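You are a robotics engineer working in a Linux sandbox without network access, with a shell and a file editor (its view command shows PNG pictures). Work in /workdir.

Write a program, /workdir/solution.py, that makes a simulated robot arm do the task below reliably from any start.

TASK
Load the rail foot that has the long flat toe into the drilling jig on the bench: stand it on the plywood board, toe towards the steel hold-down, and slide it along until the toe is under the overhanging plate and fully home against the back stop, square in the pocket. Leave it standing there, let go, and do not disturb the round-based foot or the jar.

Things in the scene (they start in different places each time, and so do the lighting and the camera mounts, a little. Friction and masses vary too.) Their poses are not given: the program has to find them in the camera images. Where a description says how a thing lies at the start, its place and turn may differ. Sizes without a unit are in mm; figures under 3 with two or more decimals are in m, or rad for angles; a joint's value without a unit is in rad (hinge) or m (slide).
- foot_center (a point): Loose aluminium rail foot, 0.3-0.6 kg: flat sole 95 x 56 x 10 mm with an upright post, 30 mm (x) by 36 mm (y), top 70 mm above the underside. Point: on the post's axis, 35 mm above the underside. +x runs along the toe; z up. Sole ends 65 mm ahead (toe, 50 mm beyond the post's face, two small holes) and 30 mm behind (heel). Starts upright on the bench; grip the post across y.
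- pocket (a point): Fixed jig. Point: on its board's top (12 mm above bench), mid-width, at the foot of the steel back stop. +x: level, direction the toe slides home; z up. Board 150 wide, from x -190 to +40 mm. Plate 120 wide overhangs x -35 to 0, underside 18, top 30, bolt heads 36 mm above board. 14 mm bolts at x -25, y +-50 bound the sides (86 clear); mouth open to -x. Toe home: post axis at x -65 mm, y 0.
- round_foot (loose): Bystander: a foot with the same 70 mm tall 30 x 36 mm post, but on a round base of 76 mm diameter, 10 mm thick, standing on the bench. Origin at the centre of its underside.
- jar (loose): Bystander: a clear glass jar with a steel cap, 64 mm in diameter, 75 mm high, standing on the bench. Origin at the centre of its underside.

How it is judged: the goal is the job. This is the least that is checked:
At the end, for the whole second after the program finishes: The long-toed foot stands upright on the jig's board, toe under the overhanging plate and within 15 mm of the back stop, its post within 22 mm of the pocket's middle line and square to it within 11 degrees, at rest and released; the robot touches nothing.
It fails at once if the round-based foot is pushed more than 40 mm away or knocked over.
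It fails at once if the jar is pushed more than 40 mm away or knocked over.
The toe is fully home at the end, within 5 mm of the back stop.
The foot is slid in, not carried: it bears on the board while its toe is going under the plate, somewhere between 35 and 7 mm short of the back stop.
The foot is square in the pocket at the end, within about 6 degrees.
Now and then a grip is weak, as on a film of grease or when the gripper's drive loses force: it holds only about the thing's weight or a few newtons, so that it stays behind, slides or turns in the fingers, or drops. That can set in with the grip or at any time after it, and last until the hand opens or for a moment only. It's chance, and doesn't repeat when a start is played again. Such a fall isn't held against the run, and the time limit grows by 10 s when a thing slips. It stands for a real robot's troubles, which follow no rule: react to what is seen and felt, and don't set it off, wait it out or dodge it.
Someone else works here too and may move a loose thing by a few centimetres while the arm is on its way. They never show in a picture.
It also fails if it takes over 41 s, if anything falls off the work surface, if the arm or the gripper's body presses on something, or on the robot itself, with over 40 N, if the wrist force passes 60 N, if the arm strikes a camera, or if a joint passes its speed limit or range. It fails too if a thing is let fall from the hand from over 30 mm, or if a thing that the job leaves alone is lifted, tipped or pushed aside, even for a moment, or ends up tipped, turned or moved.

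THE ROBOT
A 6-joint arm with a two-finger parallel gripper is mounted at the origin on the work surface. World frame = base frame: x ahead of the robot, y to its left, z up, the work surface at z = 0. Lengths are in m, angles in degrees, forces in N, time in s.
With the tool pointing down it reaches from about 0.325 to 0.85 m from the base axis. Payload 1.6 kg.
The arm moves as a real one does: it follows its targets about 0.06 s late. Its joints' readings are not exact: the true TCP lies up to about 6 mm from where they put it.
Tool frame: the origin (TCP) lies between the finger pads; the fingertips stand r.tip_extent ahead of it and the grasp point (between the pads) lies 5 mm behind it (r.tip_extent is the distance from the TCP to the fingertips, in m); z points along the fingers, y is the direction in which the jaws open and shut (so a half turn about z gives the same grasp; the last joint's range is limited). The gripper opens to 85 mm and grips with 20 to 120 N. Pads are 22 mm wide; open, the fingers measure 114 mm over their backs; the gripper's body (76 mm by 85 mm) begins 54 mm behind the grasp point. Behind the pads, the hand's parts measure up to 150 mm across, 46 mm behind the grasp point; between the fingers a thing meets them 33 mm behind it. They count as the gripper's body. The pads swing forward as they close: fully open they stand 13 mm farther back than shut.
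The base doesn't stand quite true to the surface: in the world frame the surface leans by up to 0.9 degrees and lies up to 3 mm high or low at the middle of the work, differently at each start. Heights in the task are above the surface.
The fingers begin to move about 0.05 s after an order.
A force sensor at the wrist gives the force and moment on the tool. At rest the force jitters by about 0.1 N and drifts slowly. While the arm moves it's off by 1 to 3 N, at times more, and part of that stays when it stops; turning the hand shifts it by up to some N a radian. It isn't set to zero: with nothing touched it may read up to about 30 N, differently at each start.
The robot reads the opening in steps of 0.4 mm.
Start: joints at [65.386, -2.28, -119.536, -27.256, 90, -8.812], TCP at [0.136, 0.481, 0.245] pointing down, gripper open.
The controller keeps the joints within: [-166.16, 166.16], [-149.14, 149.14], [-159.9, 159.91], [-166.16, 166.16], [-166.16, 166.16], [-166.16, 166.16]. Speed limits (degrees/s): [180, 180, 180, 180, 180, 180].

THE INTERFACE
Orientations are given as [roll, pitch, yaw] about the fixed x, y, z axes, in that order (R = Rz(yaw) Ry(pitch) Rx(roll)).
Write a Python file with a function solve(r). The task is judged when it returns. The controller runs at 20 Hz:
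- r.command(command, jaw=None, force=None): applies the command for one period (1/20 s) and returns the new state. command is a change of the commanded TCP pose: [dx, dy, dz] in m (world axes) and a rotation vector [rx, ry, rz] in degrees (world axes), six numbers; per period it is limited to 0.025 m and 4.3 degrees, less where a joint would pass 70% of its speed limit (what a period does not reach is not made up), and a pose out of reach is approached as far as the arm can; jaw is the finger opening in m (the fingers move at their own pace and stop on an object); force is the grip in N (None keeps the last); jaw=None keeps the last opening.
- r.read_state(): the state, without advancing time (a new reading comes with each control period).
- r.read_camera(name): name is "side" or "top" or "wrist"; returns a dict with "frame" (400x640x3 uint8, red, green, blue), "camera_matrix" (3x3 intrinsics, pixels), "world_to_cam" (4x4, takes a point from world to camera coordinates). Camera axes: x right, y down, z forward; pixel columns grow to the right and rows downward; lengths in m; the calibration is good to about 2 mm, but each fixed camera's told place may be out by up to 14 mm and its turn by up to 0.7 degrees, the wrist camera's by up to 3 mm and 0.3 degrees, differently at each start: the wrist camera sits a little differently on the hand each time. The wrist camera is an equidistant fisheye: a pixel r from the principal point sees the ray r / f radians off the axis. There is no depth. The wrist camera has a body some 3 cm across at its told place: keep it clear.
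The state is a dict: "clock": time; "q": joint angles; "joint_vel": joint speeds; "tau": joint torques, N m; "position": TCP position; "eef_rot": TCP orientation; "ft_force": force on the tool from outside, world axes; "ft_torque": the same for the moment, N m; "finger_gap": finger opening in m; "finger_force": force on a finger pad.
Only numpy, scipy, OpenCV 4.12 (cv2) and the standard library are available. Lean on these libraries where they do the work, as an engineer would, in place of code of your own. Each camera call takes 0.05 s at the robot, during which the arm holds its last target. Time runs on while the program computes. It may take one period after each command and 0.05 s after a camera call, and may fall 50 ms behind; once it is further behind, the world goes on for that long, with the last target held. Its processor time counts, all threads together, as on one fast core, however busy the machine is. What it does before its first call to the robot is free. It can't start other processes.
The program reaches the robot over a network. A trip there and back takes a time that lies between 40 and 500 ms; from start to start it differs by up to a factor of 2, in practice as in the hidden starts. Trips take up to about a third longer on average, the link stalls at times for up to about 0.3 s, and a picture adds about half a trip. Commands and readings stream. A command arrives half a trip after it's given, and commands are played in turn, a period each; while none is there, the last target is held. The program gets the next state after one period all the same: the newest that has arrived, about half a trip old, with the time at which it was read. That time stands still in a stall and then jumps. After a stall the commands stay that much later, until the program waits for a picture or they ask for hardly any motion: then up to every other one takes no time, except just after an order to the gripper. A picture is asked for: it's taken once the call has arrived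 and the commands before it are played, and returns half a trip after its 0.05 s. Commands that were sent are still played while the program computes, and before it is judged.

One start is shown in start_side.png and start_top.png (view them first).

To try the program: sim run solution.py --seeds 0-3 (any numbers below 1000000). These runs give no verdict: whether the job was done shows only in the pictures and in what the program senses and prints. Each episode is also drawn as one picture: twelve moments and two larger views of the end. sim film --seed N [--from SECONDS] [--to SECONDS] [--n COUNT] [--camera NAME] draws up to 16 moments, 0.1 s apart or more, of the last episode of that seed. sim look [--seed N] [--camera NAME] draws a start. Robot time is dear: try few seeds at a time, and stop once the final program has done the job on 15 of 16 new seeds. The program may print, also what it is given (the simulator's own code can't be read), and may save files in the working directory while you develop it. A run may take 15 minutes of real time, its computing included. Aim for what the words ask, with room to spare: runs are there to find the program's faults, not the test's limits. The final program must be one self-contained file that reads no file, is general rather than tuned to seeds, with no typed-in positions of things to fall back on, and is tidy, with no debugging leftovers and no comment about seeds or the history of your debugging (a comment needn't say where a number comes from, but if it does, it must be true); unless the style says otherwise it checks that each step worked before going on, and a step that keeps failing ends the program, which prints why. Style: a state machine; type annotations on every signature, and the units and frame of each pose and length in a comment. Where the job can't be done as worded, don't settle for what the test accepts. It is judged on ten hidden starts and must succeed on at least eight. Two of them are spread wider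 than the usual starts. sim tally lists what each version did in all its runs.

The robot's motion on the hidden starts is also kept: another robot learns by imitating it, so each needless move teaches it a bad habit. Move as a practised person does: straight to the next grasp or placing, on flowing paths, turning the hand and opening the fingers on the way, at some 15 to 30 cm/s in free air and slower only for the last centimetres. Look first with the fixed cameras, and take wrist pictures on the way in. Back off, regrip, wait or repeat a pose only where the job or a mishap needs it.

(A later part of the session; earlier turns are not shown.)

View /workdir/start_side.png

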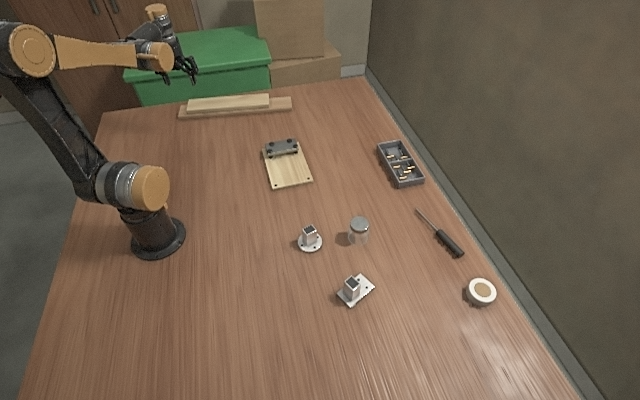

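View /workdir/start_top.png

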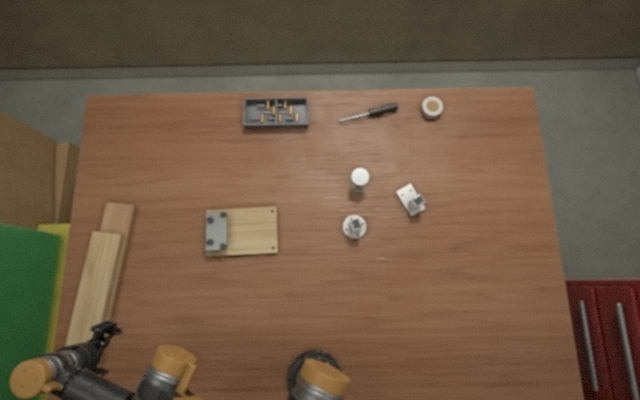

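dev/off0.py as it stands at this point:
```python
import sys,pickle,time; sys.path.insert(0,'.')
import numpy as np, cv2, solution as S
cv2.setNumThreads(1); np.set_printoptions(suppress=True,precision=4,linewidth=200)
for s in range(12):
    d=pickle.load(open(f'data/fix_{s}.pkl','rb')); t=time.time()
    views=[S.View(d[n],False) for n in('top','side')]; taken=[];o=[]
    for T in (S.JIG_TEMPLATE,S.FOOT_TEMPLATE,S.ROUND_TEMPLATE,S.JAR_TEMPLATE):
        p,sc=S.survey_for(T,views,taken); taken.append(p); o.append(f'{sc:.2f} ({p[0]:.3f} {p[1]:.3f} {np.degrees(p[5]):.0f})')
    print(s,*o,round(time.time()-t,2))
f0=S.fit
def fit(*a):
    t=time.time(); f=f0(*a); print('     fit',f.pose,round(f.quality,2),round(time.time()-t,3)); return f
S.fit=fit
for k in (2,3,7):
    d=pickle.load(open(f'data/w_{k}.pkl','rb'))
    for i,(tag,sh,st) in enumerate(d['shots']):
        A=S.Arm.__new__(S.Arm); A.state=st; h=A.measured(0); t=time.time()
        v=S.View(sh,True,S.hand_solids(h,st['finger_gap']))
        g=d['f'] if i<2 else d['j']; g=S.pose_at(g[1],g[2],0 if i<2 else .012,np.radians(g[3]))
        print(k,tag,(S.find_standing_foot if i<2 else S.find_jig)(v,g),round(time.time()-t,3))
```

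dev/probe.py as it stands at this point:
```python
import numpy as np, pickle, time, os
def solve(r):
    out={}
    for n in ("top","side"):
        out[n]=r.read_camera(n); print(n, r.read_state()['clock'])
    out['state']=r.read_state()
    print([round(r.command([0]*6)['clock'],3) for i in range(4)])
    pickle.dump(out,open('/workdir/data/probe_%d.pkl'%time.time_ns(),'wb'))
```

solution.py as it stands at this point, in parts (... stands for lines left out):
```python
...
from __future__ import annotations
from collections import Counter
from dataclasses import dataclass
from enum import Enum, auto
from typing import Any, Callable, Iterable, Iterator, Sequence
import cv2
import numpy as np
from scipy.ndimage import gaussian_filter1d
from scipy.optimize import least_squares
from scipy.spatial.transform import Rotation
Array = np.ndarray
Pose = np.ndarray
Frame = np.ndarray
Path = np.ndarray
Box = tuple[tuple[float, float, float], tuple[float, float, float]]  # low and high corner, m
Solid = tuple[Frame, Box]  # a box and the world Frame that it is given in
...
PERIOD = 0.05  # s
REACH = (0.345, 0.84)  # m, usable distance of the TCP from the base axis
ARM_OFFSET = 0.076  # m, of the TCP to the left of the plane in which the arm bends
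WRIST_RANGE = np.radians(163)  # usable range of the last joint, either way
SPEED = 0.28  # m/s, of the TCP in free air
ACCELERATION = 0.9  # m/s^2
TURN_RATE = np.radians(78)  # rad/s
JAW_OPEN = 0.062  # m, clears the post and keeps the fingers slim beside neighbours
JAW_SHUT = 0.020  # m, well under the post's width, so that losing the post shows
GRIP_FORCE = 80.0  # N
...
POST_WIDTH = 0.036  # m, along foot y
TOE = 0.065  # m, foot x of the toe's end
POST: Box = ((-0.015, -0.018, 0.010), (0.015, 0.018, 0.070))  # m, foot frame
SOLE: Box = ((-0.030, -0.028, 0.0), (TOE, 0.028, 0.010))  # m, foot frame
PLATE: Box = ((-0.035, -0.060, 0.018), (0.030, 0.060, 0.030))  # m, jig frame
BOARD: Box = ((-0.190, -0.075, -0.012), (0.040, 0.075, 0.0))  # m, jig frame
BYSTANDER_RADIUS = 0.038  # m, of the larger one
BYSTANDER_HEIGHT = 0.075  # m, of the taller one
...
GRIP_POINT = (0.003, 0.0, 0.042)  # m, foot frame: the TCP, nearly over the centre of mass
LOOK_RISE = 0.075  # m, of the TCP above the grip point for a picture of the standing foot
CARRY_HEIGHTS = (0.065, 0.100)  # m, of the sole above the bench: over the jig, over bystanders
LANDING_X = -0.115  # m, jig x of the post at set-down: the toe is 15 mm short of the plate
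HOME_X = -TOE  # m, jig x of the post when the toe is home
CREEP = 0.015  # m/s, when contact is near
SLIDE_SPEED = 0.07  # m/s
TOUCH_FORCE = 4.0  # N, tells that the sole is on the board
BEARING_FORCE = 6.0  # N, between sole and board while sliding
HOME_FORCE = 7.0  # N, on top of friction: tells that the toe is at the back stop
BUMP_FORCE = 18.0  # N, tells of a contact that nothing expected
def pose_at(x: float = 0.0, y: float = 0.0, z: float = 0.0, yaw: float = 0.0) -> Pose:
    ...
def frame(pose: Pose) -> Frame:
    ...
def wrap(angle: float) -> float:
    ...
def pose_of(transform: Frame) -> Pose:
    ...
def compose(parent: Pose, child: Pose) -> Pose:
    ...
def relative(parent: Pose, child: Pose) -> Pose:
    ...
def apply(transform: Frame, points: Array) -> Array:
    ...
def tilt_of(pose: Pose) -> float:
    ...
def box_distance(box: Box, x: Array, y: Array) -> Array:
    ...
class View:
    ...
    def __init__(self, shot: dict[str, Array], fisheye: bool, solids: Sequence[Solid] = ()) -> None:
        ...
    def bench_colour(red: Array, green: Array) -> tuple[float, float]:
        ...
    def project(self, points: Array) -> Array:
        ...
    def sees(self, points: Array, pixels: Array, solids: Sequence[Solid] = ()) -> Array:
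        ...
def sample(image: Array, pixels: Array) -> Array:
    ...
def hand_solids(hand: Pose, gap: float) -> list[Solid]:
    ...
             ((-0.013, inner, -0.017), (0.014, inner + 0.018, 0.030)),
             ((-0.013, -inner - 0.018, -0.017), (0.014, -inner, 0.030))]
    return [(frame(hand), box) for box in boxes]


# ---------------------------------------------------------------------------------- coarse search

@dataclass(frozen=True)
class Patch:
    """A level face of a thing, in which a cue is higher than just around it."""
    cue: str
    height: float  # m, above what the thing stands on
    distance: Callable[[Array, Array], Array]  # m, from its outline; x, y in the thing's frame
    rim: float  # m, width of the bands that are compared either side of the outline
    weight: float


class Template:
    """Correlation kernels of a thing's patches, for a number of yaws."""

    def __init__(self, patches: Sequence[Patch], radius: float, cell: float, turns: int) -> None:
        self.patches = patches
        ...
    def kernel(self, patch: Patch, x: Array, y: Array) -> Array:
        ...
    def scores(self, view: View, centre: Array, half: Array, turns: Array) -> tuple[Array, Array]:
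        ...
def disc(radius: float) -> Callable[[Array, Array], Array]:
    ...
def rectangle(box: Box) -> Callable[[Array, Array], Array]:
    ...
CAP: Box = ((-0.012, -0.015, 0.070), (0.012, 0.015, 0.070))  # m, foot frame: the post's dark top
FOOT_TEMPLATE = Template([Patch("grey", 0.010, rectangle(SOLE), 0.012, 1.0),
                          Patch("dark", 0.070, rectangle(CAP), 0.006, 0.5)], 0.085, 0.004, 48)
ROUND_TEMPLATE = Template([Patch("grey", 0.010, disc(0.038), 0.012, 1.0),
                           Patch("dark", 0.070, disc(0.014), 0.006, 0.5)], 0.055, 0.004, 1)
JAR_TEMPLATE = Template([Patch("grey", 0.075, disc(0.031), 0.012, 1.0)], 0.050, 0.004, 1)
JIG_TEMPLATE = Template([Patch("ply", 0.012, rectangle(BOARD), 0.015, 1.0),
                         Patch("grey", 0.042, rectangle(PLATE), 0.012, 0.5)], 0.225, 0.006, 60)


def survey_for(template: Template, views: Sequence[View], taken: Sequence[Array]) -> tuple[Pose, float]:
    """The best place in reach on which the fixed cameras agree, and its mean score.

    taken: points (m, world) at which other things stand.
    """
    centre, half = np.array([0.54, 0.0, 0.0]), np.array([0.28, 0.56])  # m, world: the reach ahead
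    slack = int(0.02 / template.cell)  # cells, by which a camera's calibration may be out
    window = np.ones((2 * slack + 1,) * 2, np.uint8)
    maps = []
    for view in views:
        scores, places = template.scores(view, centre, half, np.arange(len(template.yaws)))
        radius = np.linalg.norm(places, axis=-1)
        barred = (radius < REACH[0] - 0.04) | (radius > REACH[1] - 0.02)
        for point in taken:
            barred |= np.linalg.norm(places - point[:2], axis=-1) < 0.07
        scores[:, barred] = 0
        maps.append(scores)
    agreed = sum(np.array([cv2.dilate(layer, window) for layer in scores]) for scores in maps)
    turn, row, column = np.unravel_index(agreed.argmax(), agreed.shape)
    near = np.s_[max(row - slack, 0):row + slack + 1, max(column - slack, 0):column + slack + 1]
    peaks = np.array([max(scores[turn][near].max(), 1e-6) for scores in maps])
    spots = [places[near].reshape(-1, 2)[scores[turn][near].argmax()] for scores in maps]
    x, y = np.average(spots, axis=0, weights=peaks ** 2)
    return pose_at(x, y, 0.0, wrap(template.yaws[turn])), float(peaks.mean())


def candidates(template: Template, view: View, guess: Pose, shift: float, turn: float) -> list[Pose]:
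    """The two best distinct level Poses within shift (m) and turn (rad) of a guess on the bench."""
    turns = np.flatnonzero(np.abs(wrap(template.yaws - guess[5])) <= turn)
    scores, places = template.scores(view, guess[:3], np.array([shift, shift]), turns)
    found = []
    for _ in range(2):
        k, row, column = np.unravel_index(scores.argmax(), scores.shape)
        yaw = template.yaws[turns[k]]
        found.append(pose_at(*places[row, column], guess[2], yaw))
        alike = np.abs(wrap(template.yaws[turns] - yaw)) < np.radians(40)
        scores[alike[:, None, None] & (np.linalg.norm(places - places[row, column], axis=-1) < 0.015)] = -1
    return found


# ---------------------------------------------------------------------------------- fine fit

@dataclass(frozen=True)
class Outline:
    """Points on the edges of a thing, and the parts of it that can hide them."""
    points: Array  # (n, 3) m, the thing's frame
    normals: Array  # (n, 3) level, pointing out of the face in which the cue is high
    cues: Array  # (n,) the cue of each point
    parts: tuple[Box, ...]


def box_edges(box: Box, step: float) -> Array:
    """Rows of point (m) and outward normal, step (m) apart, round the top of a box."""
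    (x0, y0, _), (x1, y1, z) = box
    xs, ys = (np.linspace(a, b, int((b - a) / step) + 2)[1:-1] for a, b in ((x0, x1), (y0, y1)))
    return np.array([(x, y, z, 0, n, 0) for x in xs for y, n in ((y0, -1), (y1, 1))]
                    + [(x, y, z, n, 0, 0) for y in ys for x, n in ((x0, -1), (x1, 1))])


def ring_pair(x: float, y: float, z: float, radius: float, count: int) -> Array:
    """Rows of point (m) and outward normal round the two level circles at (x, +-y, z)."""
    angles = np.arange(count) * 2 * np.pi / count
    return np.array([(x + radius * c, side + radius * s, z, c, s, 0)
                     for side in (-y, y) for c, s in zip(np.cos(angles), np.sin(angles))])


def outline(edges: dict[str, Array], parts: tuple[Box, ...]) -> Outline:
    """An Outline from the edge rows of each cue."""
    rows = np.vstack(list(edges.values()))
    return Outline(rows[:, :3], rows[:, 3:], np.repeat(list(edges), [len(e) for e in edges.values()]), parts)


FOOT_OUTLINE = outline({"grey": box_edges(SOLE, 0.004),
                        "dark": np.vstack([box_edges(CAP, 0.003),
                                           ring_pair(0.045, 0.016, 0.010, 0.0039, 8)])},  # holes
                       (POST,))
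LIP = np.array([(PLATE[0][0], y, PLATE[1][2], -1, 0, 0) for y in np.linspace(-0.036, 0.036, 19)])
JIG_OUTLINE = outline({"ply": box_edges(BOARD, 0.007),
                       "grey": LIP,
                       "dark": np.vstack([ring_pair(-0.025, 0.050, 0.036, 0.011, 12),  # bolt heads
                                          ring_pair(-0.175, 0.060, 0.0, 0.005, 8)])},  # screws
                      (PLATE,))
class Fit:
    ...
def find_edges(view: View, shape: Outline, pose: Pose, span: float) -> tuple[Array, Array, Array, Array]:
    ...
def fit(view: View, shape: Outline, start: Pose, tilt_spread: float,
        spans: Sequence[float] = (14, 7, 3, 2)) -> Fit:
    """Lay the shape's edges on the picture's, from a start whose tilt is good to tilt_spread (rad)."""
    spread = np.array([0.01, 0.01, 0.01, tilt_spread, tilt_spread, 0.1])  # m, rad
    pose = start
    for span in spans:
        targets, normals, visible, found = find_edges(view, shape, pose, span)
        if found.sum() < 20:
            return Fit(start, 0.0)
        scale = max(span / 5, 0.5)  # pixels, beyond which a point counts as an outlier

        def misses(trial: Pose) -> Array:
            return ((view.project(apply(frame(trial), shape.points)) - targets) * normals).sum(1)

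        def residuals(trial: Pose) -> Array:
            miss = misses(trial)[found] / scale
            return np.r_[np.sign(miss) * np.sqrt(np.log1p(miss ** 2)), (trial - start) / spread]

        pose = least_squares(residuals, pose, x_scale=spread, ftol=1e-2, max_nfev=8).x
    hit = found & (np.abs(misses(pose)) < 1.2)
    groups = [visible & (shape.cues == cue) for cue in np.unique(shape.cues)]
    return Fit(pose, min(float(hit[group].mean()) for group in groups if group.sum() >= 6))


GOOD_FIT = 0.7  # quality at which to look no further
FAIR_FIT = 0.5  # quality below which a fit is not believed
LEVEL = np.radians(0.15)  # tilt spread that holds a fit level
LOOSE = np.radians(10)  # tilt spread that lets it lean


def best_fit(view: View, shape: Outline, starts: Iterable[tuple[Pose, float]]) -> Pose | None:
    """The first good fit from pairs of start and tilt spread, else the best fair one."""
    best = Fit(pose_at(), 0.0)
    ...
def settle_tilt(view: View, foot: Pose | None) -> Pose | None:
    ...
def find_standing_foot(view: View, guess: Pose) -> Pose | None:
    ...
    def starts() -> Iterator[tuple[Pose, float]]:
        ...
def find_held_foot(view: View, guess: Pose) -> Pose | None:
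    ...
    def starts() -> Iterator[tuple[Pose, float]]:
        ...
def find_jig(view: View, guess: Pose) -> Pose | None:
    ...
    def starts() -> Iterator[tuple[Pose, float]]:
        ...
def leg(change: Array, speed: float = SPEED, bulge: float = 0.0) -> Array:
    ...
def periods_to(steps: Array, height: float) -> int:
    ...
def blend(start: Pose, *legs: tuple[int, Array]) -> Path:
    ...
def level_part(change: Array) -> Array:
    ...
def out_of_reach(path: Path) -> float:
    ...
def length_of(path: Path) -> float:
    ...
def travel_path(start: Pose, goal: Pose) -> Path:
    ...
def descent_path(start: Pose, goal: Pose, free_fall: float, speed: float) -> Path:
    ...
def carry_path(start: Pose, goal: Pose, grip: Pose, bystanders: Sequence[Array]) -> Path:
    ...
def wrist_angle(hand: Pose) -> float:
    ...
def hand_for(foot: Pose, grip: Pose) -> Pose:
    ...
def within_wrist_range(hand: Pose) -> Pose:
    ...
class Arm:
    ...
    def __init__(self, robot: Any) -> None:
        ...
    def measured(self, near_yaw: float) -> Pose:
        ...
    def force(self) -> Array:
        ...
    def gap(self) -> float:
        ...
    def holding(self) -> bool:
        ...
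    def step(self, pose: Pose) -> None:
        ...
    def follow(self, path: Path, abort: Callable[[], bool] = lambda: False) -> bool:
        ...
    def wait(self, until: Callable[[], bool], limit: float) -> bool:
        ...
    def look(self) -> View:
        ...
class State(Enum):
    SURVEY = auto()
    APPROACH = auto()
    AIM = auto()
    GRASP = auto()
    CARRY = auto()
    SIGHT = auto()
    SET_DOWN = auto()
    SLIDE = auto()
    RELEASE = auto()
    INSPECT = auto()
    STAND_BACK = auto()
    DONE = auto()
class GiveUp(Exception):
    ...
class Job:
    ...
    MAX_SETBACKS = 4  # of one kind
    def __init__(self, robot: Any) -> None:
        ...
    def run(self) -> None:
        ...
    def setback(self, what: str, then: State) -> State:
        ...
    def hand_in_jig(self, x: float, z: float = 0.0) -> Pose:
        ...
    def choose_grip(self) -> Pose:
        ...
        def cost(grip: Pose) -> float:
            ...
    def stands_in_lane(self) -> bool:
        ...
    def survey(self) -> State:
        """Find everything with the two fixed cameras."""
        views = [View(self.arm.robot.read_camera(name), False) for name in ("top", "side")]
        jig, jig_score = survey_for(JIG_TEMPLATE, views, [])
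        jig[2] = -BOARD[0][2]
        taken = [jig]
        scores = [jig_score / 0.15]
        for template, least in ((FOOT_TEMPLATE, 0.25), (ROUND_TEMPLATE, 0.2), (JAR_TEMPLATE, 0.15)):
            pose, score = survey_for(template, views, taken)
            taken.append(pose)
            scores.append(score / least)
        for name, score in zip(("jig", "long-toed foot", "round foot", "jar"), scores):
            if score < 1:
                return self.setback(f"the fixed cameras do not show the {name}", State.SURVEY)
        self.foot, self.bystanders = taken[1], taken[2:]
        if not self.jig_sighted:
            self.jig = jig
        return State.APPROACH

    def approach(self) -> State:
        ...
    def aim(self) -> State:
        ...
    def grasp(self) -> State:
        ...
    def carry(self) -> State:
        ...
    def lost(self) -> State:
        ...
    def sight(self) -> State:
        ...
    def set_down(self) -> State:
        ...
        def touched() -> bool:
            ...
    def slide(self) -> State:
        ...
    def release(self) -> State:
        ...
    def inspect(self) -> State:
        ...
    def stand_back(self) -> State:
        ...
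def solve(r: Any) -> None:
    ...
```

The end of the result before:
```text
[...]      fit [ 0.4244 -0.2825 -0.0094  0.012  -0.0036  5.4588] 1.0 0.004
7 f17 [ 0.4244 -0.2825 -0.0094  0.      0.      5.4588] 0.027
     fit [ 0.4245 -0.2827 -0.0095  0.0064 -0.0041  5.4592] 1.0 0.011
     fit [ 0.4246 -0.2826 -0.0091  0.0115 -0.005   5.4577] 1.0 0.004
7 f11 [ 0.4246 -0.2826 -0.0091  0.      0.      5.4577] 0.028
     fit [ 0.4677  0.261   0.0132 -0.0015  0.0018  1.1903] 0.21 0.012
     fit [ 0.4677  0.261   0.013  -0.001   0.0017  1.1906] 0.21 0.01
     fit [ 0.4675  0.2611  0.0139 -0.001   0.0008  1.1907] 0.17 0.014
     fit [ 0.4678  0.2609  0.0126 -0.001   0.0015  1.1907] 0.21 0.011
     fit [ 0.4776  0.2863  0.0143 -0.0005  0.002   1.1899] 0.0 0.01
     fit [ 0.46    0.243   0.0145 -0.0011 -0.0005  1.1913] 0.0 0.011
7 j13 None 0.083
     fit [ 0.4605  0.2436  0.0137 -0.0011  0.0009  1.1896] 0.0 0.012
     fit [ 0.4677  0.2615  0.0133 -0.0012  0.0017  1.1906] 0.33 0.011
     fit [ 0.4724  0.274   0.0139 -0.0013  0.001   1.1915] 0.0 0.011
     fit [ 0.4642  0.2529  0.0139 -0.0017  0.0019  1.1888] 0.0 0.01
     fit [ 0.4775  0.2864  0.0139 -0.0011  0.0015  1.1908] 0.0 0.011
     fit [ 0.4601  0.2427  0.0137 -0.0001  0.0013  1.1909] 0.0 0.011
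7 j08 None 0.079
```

```bash
cd /workdir; cat > dev/m2.py <<'EOF'
import sys,pickle,time; sys.path.insert(0,'.')
import numpy as np, cv2, solution as S
np.set_printoptions(suppress=True,precision=4,linewidth=200)
ims=[]
for k,i,p in ((3,2,[0.5461,0.0853,0.0096,0,0,1.6537]),(3,3,[0.5462,0.0854,0.0084,0,0,1.6553]),(7,2,[0.4677,0.261,0.0132,0,0,1.1903]),(7,3,[0.4677,0.2615,0.0133,0,0,1.1906])):
    d=pickle.load(open(f'data/w_{k}.pkl','rb')); v=S.View(d['shots'][i][1],True); res=.0002
    X,Y=np.meshgrid(np.arange(.035,-.05,-res),np.arange(.08,-.08,-res),indexing='ij')
    o=cv2.remap(v.rgb,v.project(S.apply(S.frame(np.array(p)),np.dstack([X,Y,X*0+.036]))).astype('f4'),None,cv2.INTER_CUBIC).clip(0,255).astype('u1')
    g=cv2.GaussianBlur(o[...,1],(0,0),2); m=cv2.morphologyEx((g<np.median(g[100:350,200:600])*.75).astype('u1'),cv2.MORPH_OPEN,cv2.getStructuringElement(2,(51,51)))
    n,l,st,c=cv2.connectedComponentsWithStats(m)
    for s,cc in zip(st[1:],c[1:]): print(k,i,round(35-cc[1]*.2,1),round(80-cc[0]*.2,1),s[[3,2]]*.2)
    for y in(-.05,.05): cv2.circle(o,(int((.08-y)/res),int(.06/res)),int(.011/res),(255,0,0))
    ims.append(o)
cv2.imwrite('pics/z.png',np.vstack([np.hstack(ims[:2]),np.hstack(ims[2:])])[...,::-1])
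EOF
python3 dev/m2.py
```

View /workdir/pics/z.png

```text
3 2 -1.7 8.7 [ 85. 160.]
3 3 17.2 -6.0 [ 40.4 160. ]
3 3 -38.6 22.4 [ 35.6 110.4]
3 3 -28.9 -47.6 [16.  21.2]
7 2 5.9 29.1 [ 85. 160.]
7 2 -26.1 -47.0 [19.6 20.6]
7 2 -39.9 -11.2 [10.8 47. ]
7 3 8.9 17.5 [ 85. 160.]
7 3 -28.8 -45.5 [14.8 17.6]
```

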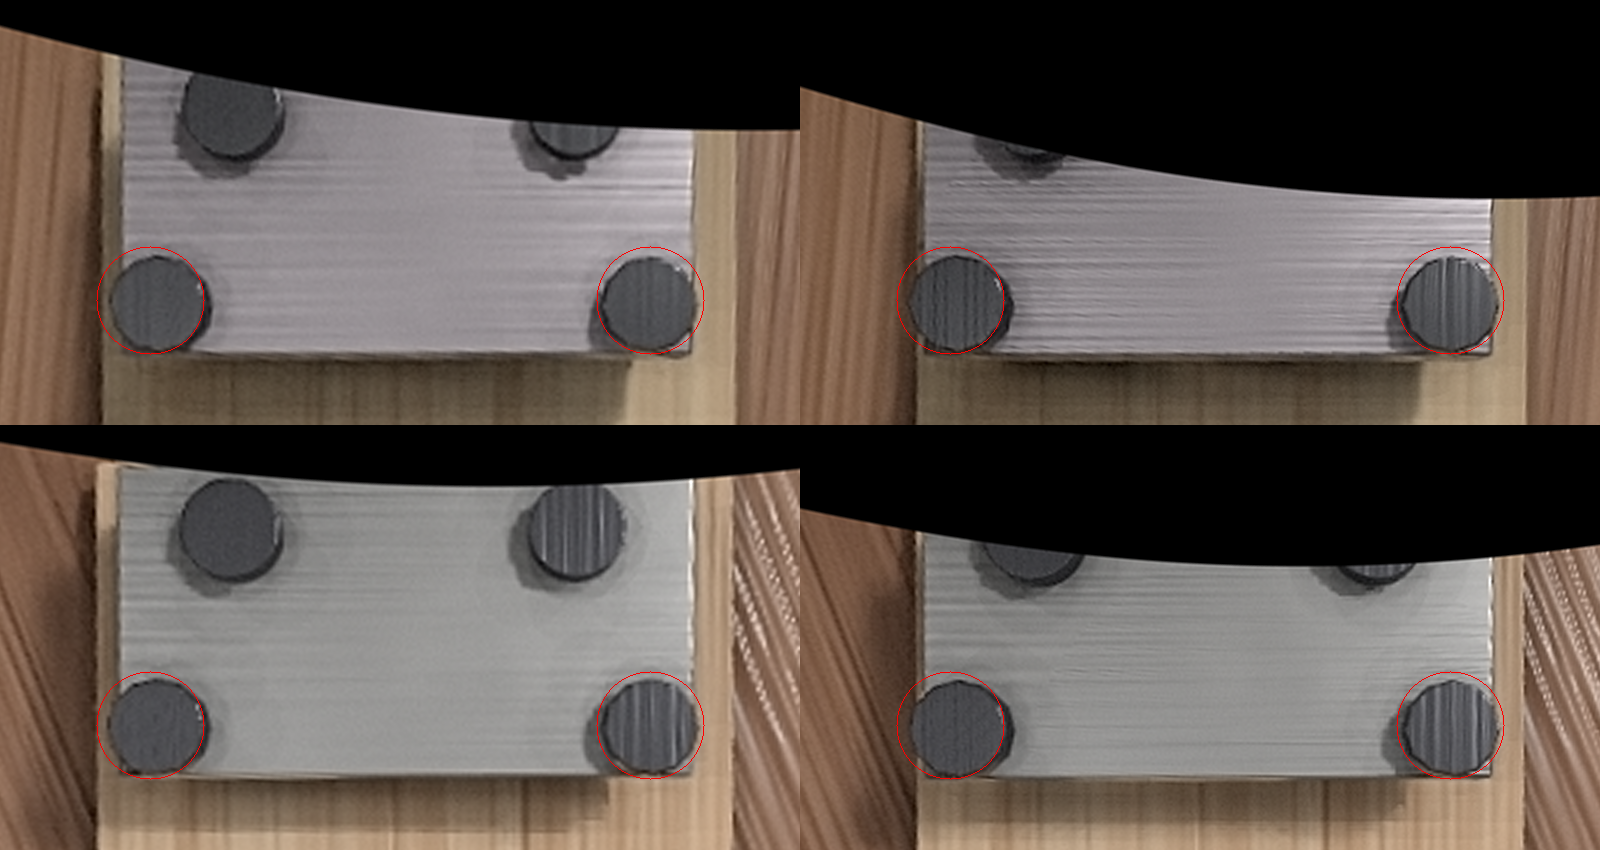

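```bash
cd /workdir; python3 - <<'EOF'
import re
s=open('solution.py').read()
a=s.index('def survey_for('); b=s.index('def candidates(')
s=s[:a]+'''class Survey:
    """A template's scores over the whole reach, in the fixed cameras' pictures."""

    def __init__(self, template: Template, views: Sequence[View]) -> None:
        self.yaws = template.yaws
        self.slack = int(0.02 / template.cell)  # cells, by which a camera's calibration may be out
        centre, half = np.array([0.54, 0.0, 0.0]), np.array([0.28, 0.56])  # m, world: the reach ahead
        self.scores = []
        for view in views:
            scores, self.places = template.scores(view, centre, half, np.arange(len(self.yaws)))
            self.scores.append(scores)
        window = np.ones((2 * self.slack + 1,) * 2, np.uint8)
        self.agreed = sum(np.array([cv2.dilate(layer, window) for layer in scores]) for scores in self.scores)

    def best(self, taken: Sequence[Pose]) -> Fit:
        """The best place on which the cameras agree, clear of the places that are taken."""
        radius = np.linalg.norm(self.places, axis=-1)
        free = (radius > REACH[0] - 0.04) & (radius < REACH[1] - 0.04)
        for pose in taken:
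            free &= np.linalg.norm(self.places - pose[:2], axis=-1) > 0.08
        turn, row, column = np.unravel_index((self.agreed * free).argmax(), self.agreed.shape)
        near = tuple(slice(max(k - self.slack, 0), k + self.slack + 1) for k in (row, column))
        peaks = np.array([max(scores[turn][near].max(), 1e-6) for scores in self.scores])
        spots = [self.places[near].reshape(-1, 2)[scores[turn][near].argmax()] for scores in self.scores]
        x, y = np.average(spots, axis=0, weights=peaks ** 2)
        return Fit(pose_at(x, y, 0.0, wrap(self.yaws[turn])), float(peaks.mean()))


def survey_scene(views: Sequence[View]) -> dict[str, Fit]:
    """Every thing's place on the bench. The two feet look alike, so they are told apart jointly."""
    jig = Survey(JIG_TEMPLATE, views).best([])
    long_feet, round_feet = Survey(FOOT_TEMPLATE, views), Survey(ROUND_TEMPLATE, views)
    first_long, first_round = long_feet.best([jig.pose]), round_feet.best([jig.pose])
    foot, round_foot = max((first_long, round_feet.best([jig.pose, first_long.pose])),
                           (long_feet.best([jig.pose, first_round.pose]), first_round),
                           key=lambda pair: pair[0].quality + pair[1].quality)
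    jar = Survey(JAR_TEMPLATE, views).best([jig.pose, foot.pose, round_foot.pose])
    return {"jig": jig, "long-toed foot": foot, "round foot": round_foot, "jar": jar}


'''+s[b:]
s=s.replace('''@dataclass(frozen=True)
class Fit:
    pose: Pose
    quality: float  # share of the visible edge points that lie on an edge in the picture


''','')
s=s.replace('''@dataclass(frozen=True)
class Patch:''','''@dataclass(frozen=True)
class Fit:
    """Where a picture shows a thing, and how well: 0 is not at all, about 1 is perfectly."""
    pose: Pose
    quality: float


@dataclass(frozen=True)
class Patch:''')
a=s.index('        jig, jig_score = survey_for'); b=s.index('        return State.APPROACH')
s=s[:a]+'''        scene = survey_scene(views)
        for name, found in scene.items():
            if found.quality < 0.15:
                return self.setback(f"the fixed cameras do not show the {name}", State.SURVEY)
        self.foot = scene["long-toed foot"].pose
        self.bystanders = [scene[name].pose[:3] for name in ("round foot", "jar")]
        if not self.jig_sighted:
            self.jig = scene["jig"].pose - pose_at(z=BOARD[0][2])
'''+s[b:]
s=s.replace('''def ring_pair(x: float, y: float, z: float, radius: float, count: int) -> Array:
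    """Rows of point (m) and outward normal round the two level circles at (x, +-y, z)."""
    angles = np.arange(count) * 2 * np.pi / count
''','''def ring_pair(x: float, y: float, z: float, radius: float, arc: float = 2 * np.pi) -> Array:
    """Rows of point (m) and outward normal on two level circles at (x, +-y, z), over an arc about +x."""
    angles = (np.arange(8) - 3.5) * arc / 8
''')
s=s.replace('0.010, 0.0039, 8)','0.010, 0.0039)').replace('0.036, 0.011, 12)','0.036, 0.0095, 2.2)').replace('0.0, 0.005, 8)','0.0, 0.005)')
s=s.replace('''    return Fit(pose, min(float(hit[group].mean()) for group in groups if group.sum() >= 6))''','''    worst = min(hit[group].mean() for group in groups if group.sum() >= 6)
    return Fit(pose, float(hit[visible].mean() + worst) / 2)''')
s=s.replace("LEVEL = np.radians(0.15)  # tilt spread that holds a fit level","LEVEL = np.radians(0.3)  # tilt spread that holds a fit nearly level")
open('solution.py','w').write(s)
s=open('dev/off0.py').read()
a=s.index("    for T in"); b=s.index("    print(s,*o")
s=s[:a]+"    o=[f'{f.quality:.2f} ({f.pose[0]:.3f} {f.pose[1]:.3f} {np.degrees(f.pose[5]):.0f})' for f in S.survey_scene(views).values()]\n"+s[b:]
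open('dev/off0.py','w').write(s)
EOF
python3 dev/off0.py | grep -v ' f1' | awk 'NR<=12 || 1'
cat > dev/logged.py <<'EOF'
import sys; sys.path.insert(0,'/workdir')
import pickle, time, numpy as np
import solution as S
np.set_printoptions(suppress=True,precision=4,linewidth=200)
class Tap:
    def __init__(s,r): s.r=r; s.log=[]; s.shots=[]; s.tag=''; s.tip_extent=r.tip_extent; s.job=None; s.hook=None
    def read_state(s): return s.r.read_state()
    def command(s,c,jaw=None,force=None):
        if s.hook: c,jaw,force=s.hook(s,c,jaw,force)
        st=s.r.command(c,jaw=jaw,force=force); s.log.append((s.tag,np.array(c),jaw,st,s.job.arm.target.copy())); return st
    def read_camera(s,n):
        sh=s.r.read_camera(n); j=s.job
        s.shots.append(dict(tag=s.tag,name=n,shot=sh,state=s.r.read_state(),foot=j.foot.copy(),jig=j.jig.copy(),grip=j.grip.copy())); return sh
def run(r,hook=None):
    S.cv2.setNumThreads(1)
    t=Tap(r); t.hook=hook; j=t.job=S.Job(t); q=[]
    f0=S.fit
    def fit(*a):
        f=f0(*a); q.append(round(f.quality,2)); return f
    S.fit=fit
    st=S.State.SURVEY
    try:
        while st is not S.State.DONE:
            t.tag=st.name; q.clear(); st=getattr(j,st.name.lower())()
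            x={'SURVEY':(j.foot,j.jig),'AIM':(j.foot,),'SIGHT':(j.grip,j.jig),'INSPECT':(S.relative(j.jig,j.foot),),'SET_DOWN':(S.relative(j.jig,S.compose(j.arm.measured(0),j.grip)),),'SLIDE':(S.relative(j.jig,S.compose(j.arm.measured(0),j.grip)),)}.get(t.tag,())
            print(f"  {j.arm.state['clock']:.2f} {t.tag}",*[(p*np.r_[[1e3]*3,[57.3]*3]).round(1) for p in x],q or '')
    except S.GiveUp as e: print('GAVE UP',e)
    finally:
        S.fit=f0
        pickle.dump(dict(log=t.log,shots=t.shots),open('/workdir/data/probe_%d.pkl'%time.time_ns(),'wb'))
def solve(r): run(r)
EOF
cat > dev/go.sh <<'EOF'
#!/bin/bash
# usage: go.sh program tag seeds...
p=$1; t=$2; shift; shift
for s in "$@"; do sim run $p --seeds $s | grep -v '^1 run'; mv data/probe_*.pkl data/${t}_$s.pkl; done
EOF
chmod +x dev/go.sh; dev/go.sh dev/logged.py a 7
```

```text
0 0.46 (0.630 0.148 54) 0.58 (0.544 -0.106 165) 0.63 (0.442 -0.200 0) 0.44 (0.577 -0.376 0) 0.39
1 0.54 (0.549 0.256 120) 0.59 (0.443 -0.023 -105) 0.61 (0.501 -0.285 0) 0.43 (0.582 -0.177 0) 0.37
2 0.43 (0.516 0.296 60) 0.44 (0.657 -0.069 150) 0.68 (0.566 -0.359 0) 0.54 (0.443 -0.127 0) 0.35
3 0.48 (0.550 0.074 96) 0.58 (0.634 -0.320 45) 0.42 (0.612 -0.174 0) 0.44 (0.414 -0.156 0) 0.35
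4 0.52 (0.621 0.207 60) 0.54 (0.558 -0.106 -75) 0.58 (0.530 -0.315 0) 0.40 (0.662 -0.182 0) 0.36
5 0.41 (0.672 0.201 72) 0.62 (0.564 -0.034 -112) 0.56 (0.408 -0.191 0) 0.45 (0.546 -0.324 0) 0.38
6 0.30 (0.628 0.219 78) 0.65 (0.540 -0.251 60) 0.67 (0.573 -0.366 0) 0.41 (0.487 -0.137 0) 0.38
7 0.41 (0.463 0.261 66) 0.65 (0.428 -0.284 -45) 0.51 (0.665 -0.159 0) 0.45 (0.438 -0.176 0) 0.37
8 0.48 (0.378 0.176 108) 0.60 (0.506 -0.198 -8) 0.65 (0.518 -0.352 0) 0.47 (0.368 -0.236 0) 0.38
9 0.52 (0.571 0.299 108) 0.49 (0.508 -0.011 -45) 0.56 (0.593 -0.160 0) 0.47 (0.545 -0.344 0) 0.37
10 0.40 (0.633 0.150 60) 0.58 (0.684 -0.160 -75) 0.59 (0.512 -0.338 0) 0.43 (0.454 -0.186 0) 0.37
11 0.40 (0.555 0.144 54) 0.54 (0.551 -0.332 -8) 0.56 (0.460 -0.186 0) 0.40 (0.613 -0.198 0) 0.37
     fit [ 0.6522 -0.0814 -0.0086  0.0105  0.0043  2.5725] 1.0 0.016
     fit [ 0.6522 -0.0813 -0.0087  0.0125  0.0046  2.5728] 1.0 0.005
     fit [ 0.6524 -0.0814 -0.0081  0.0088  0.004   2.5717] 0.98 0.012
     fit [ 0.6524 -0.0814 -0.0079  0.0109  0.0058  2.5718] 0.98 0.005
     fit [ 0.503   0.2939  0.0085  0.0019 -0.0013  1.0139] 0.89 0.014
2 j13 [0.503  0.2939 0.0085 0.     0.     1.0139] 0.026
     fit [0.5032 0.2941 0.0082 0.0014 0.0002 1.0151] 0.88 0.013
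2 j08 [0.5032 0.2941 0.0082 0.     0.     1.0151] 0.025
     fit [ 0.6139 -0.2913 -0.0083  0.0132 -0.0118  0.7929] 1.0 0.011
     fit [ 0.614  -0.2911 -0.0091  0.0178 -0.0176  0.7919] 1.0 0.004
     fit [ 0.6142 -0.2914 -0.0077  0.0127 -0.0137  0.7927] 1.0 0.01
     fit [ 0.6142 -0.2913 -0.0085  0.0168 -0.0212  0.7915] 1.0 0.004
     fit [ 0.5468  0.0853  0.0068 -0.0063 -0.0013  1.6516] 0.74 0.015
3 j13 [0.5468 0.0853 0.0068 0.     0.     1.6516] 0.027
     fit [ 0.5477  0.0669  0.0088  0.0027 -0.0032  1.6542] 0.27 0.014
     fit [ 0.5466  0.0854  0.0081 -0.0005  0.0054  1.6532] 0.7 0.013
3 j08 [0.5466 0.0854 0.0081 0.     0.     1.6532] 0.039
     fit [ 0.4244 -0.2825 -0.0096  0.0095 -0.0035  5.4591] 1.0 0.011
     fit [ 0.4244 -0.2825 -0.0094  0.0119 -0.0036  5.4585] 1.0 0.004
     fit [ 0.4246 -0.2827 -0.0092  0.0096 -0.0049  5.4579] 1.0 0.011
     fit [ 0.4246 -0.2826 -0.0091  0.0115 -0.005   5.4575] 1.0 0.004
     fit [ 0.4678  0.2608  0.0123 -0.0057  0.0044  1.1893] 0.78 0.012
7 j13 [0.4678 0.2608 0.0123 0.     0.     1.1893] 0.024
     fit [ 0.4606  0.2445  0.0142  0.0003 -0.0009  1.1921] 0.24 0.011
     fit [ 0.4677  0.2609  0.0128 -0.0056  0.0076  1.1886] 0.58 0.01
     fit [ 0.4724  0.2741  0.0141 -0.003   0.0003  1.1909] 0.2 0.01
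     fit [ 0.4606  0.2445  0.0141 -0.0015 -0.0005  1.1912] 0.26 0.013
     fit [ 0.4786  0.2887  0.0135 -0.0018  0.0027  1.1901] 0.25 0.011
     fit [ 0.4606  0.2445  0.0142  0.0003 -0.0012  1.1922] 0.25 0.011
7 j08 [0.4677 0.2609 0.0128 0.     0.     1.1886] 0.08
seed 7: stopped at 13.52 s: the force at the wrist passed 60 N (13.52 s, 0.39 s of it while the program computed)
  peaks (forces smoothed over 0.04 s; joint_speed as a share of its limit): {'wrist_N': 60.72, 'joint_speed': 0.3}
  printed:
      0.00 SURVEY [ 428.3 -284.3    0.     0.     0.   -45. ] [462.6 260.7  12.    0.    0.   66. ] 
      4.04 APPROACH 
      4.29 AIM [ 424.6 -282.5   -8.6    0.     0.   312.8] [0.94, 0.93]
      5.39 GRASP 
      7.99 CARRY 
      8.14 SIGHT [ -5.1   1.6 -43.2  -0.2  -0.1   0.4] [468.  261.2  11.6   0.    0.   68.3] [0.87, 0.91, 0.76]
      9.20 SET_DOWN [-113.2   -1.2   -1.9   -0.2   -0.2    0.1] 
      10.40 SLIDE [-67.3  -2.5  -1.3  -0.4  -0.    0. ] 
      11.19 RELEASE 
    11.3 s: the foot is not home
      11.35 INSPECT [-69.6  -3.   -3.4  -0.    0.   -0.9] [0.96, 0.96]
      12.61 GRASP 
      13.26 SLIDE [-70.2  -4.3  -1.2  -0.6   0.2  -0.5] 
seed 7 drawn, picture: /workdir/pics/film_17_7.png
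```

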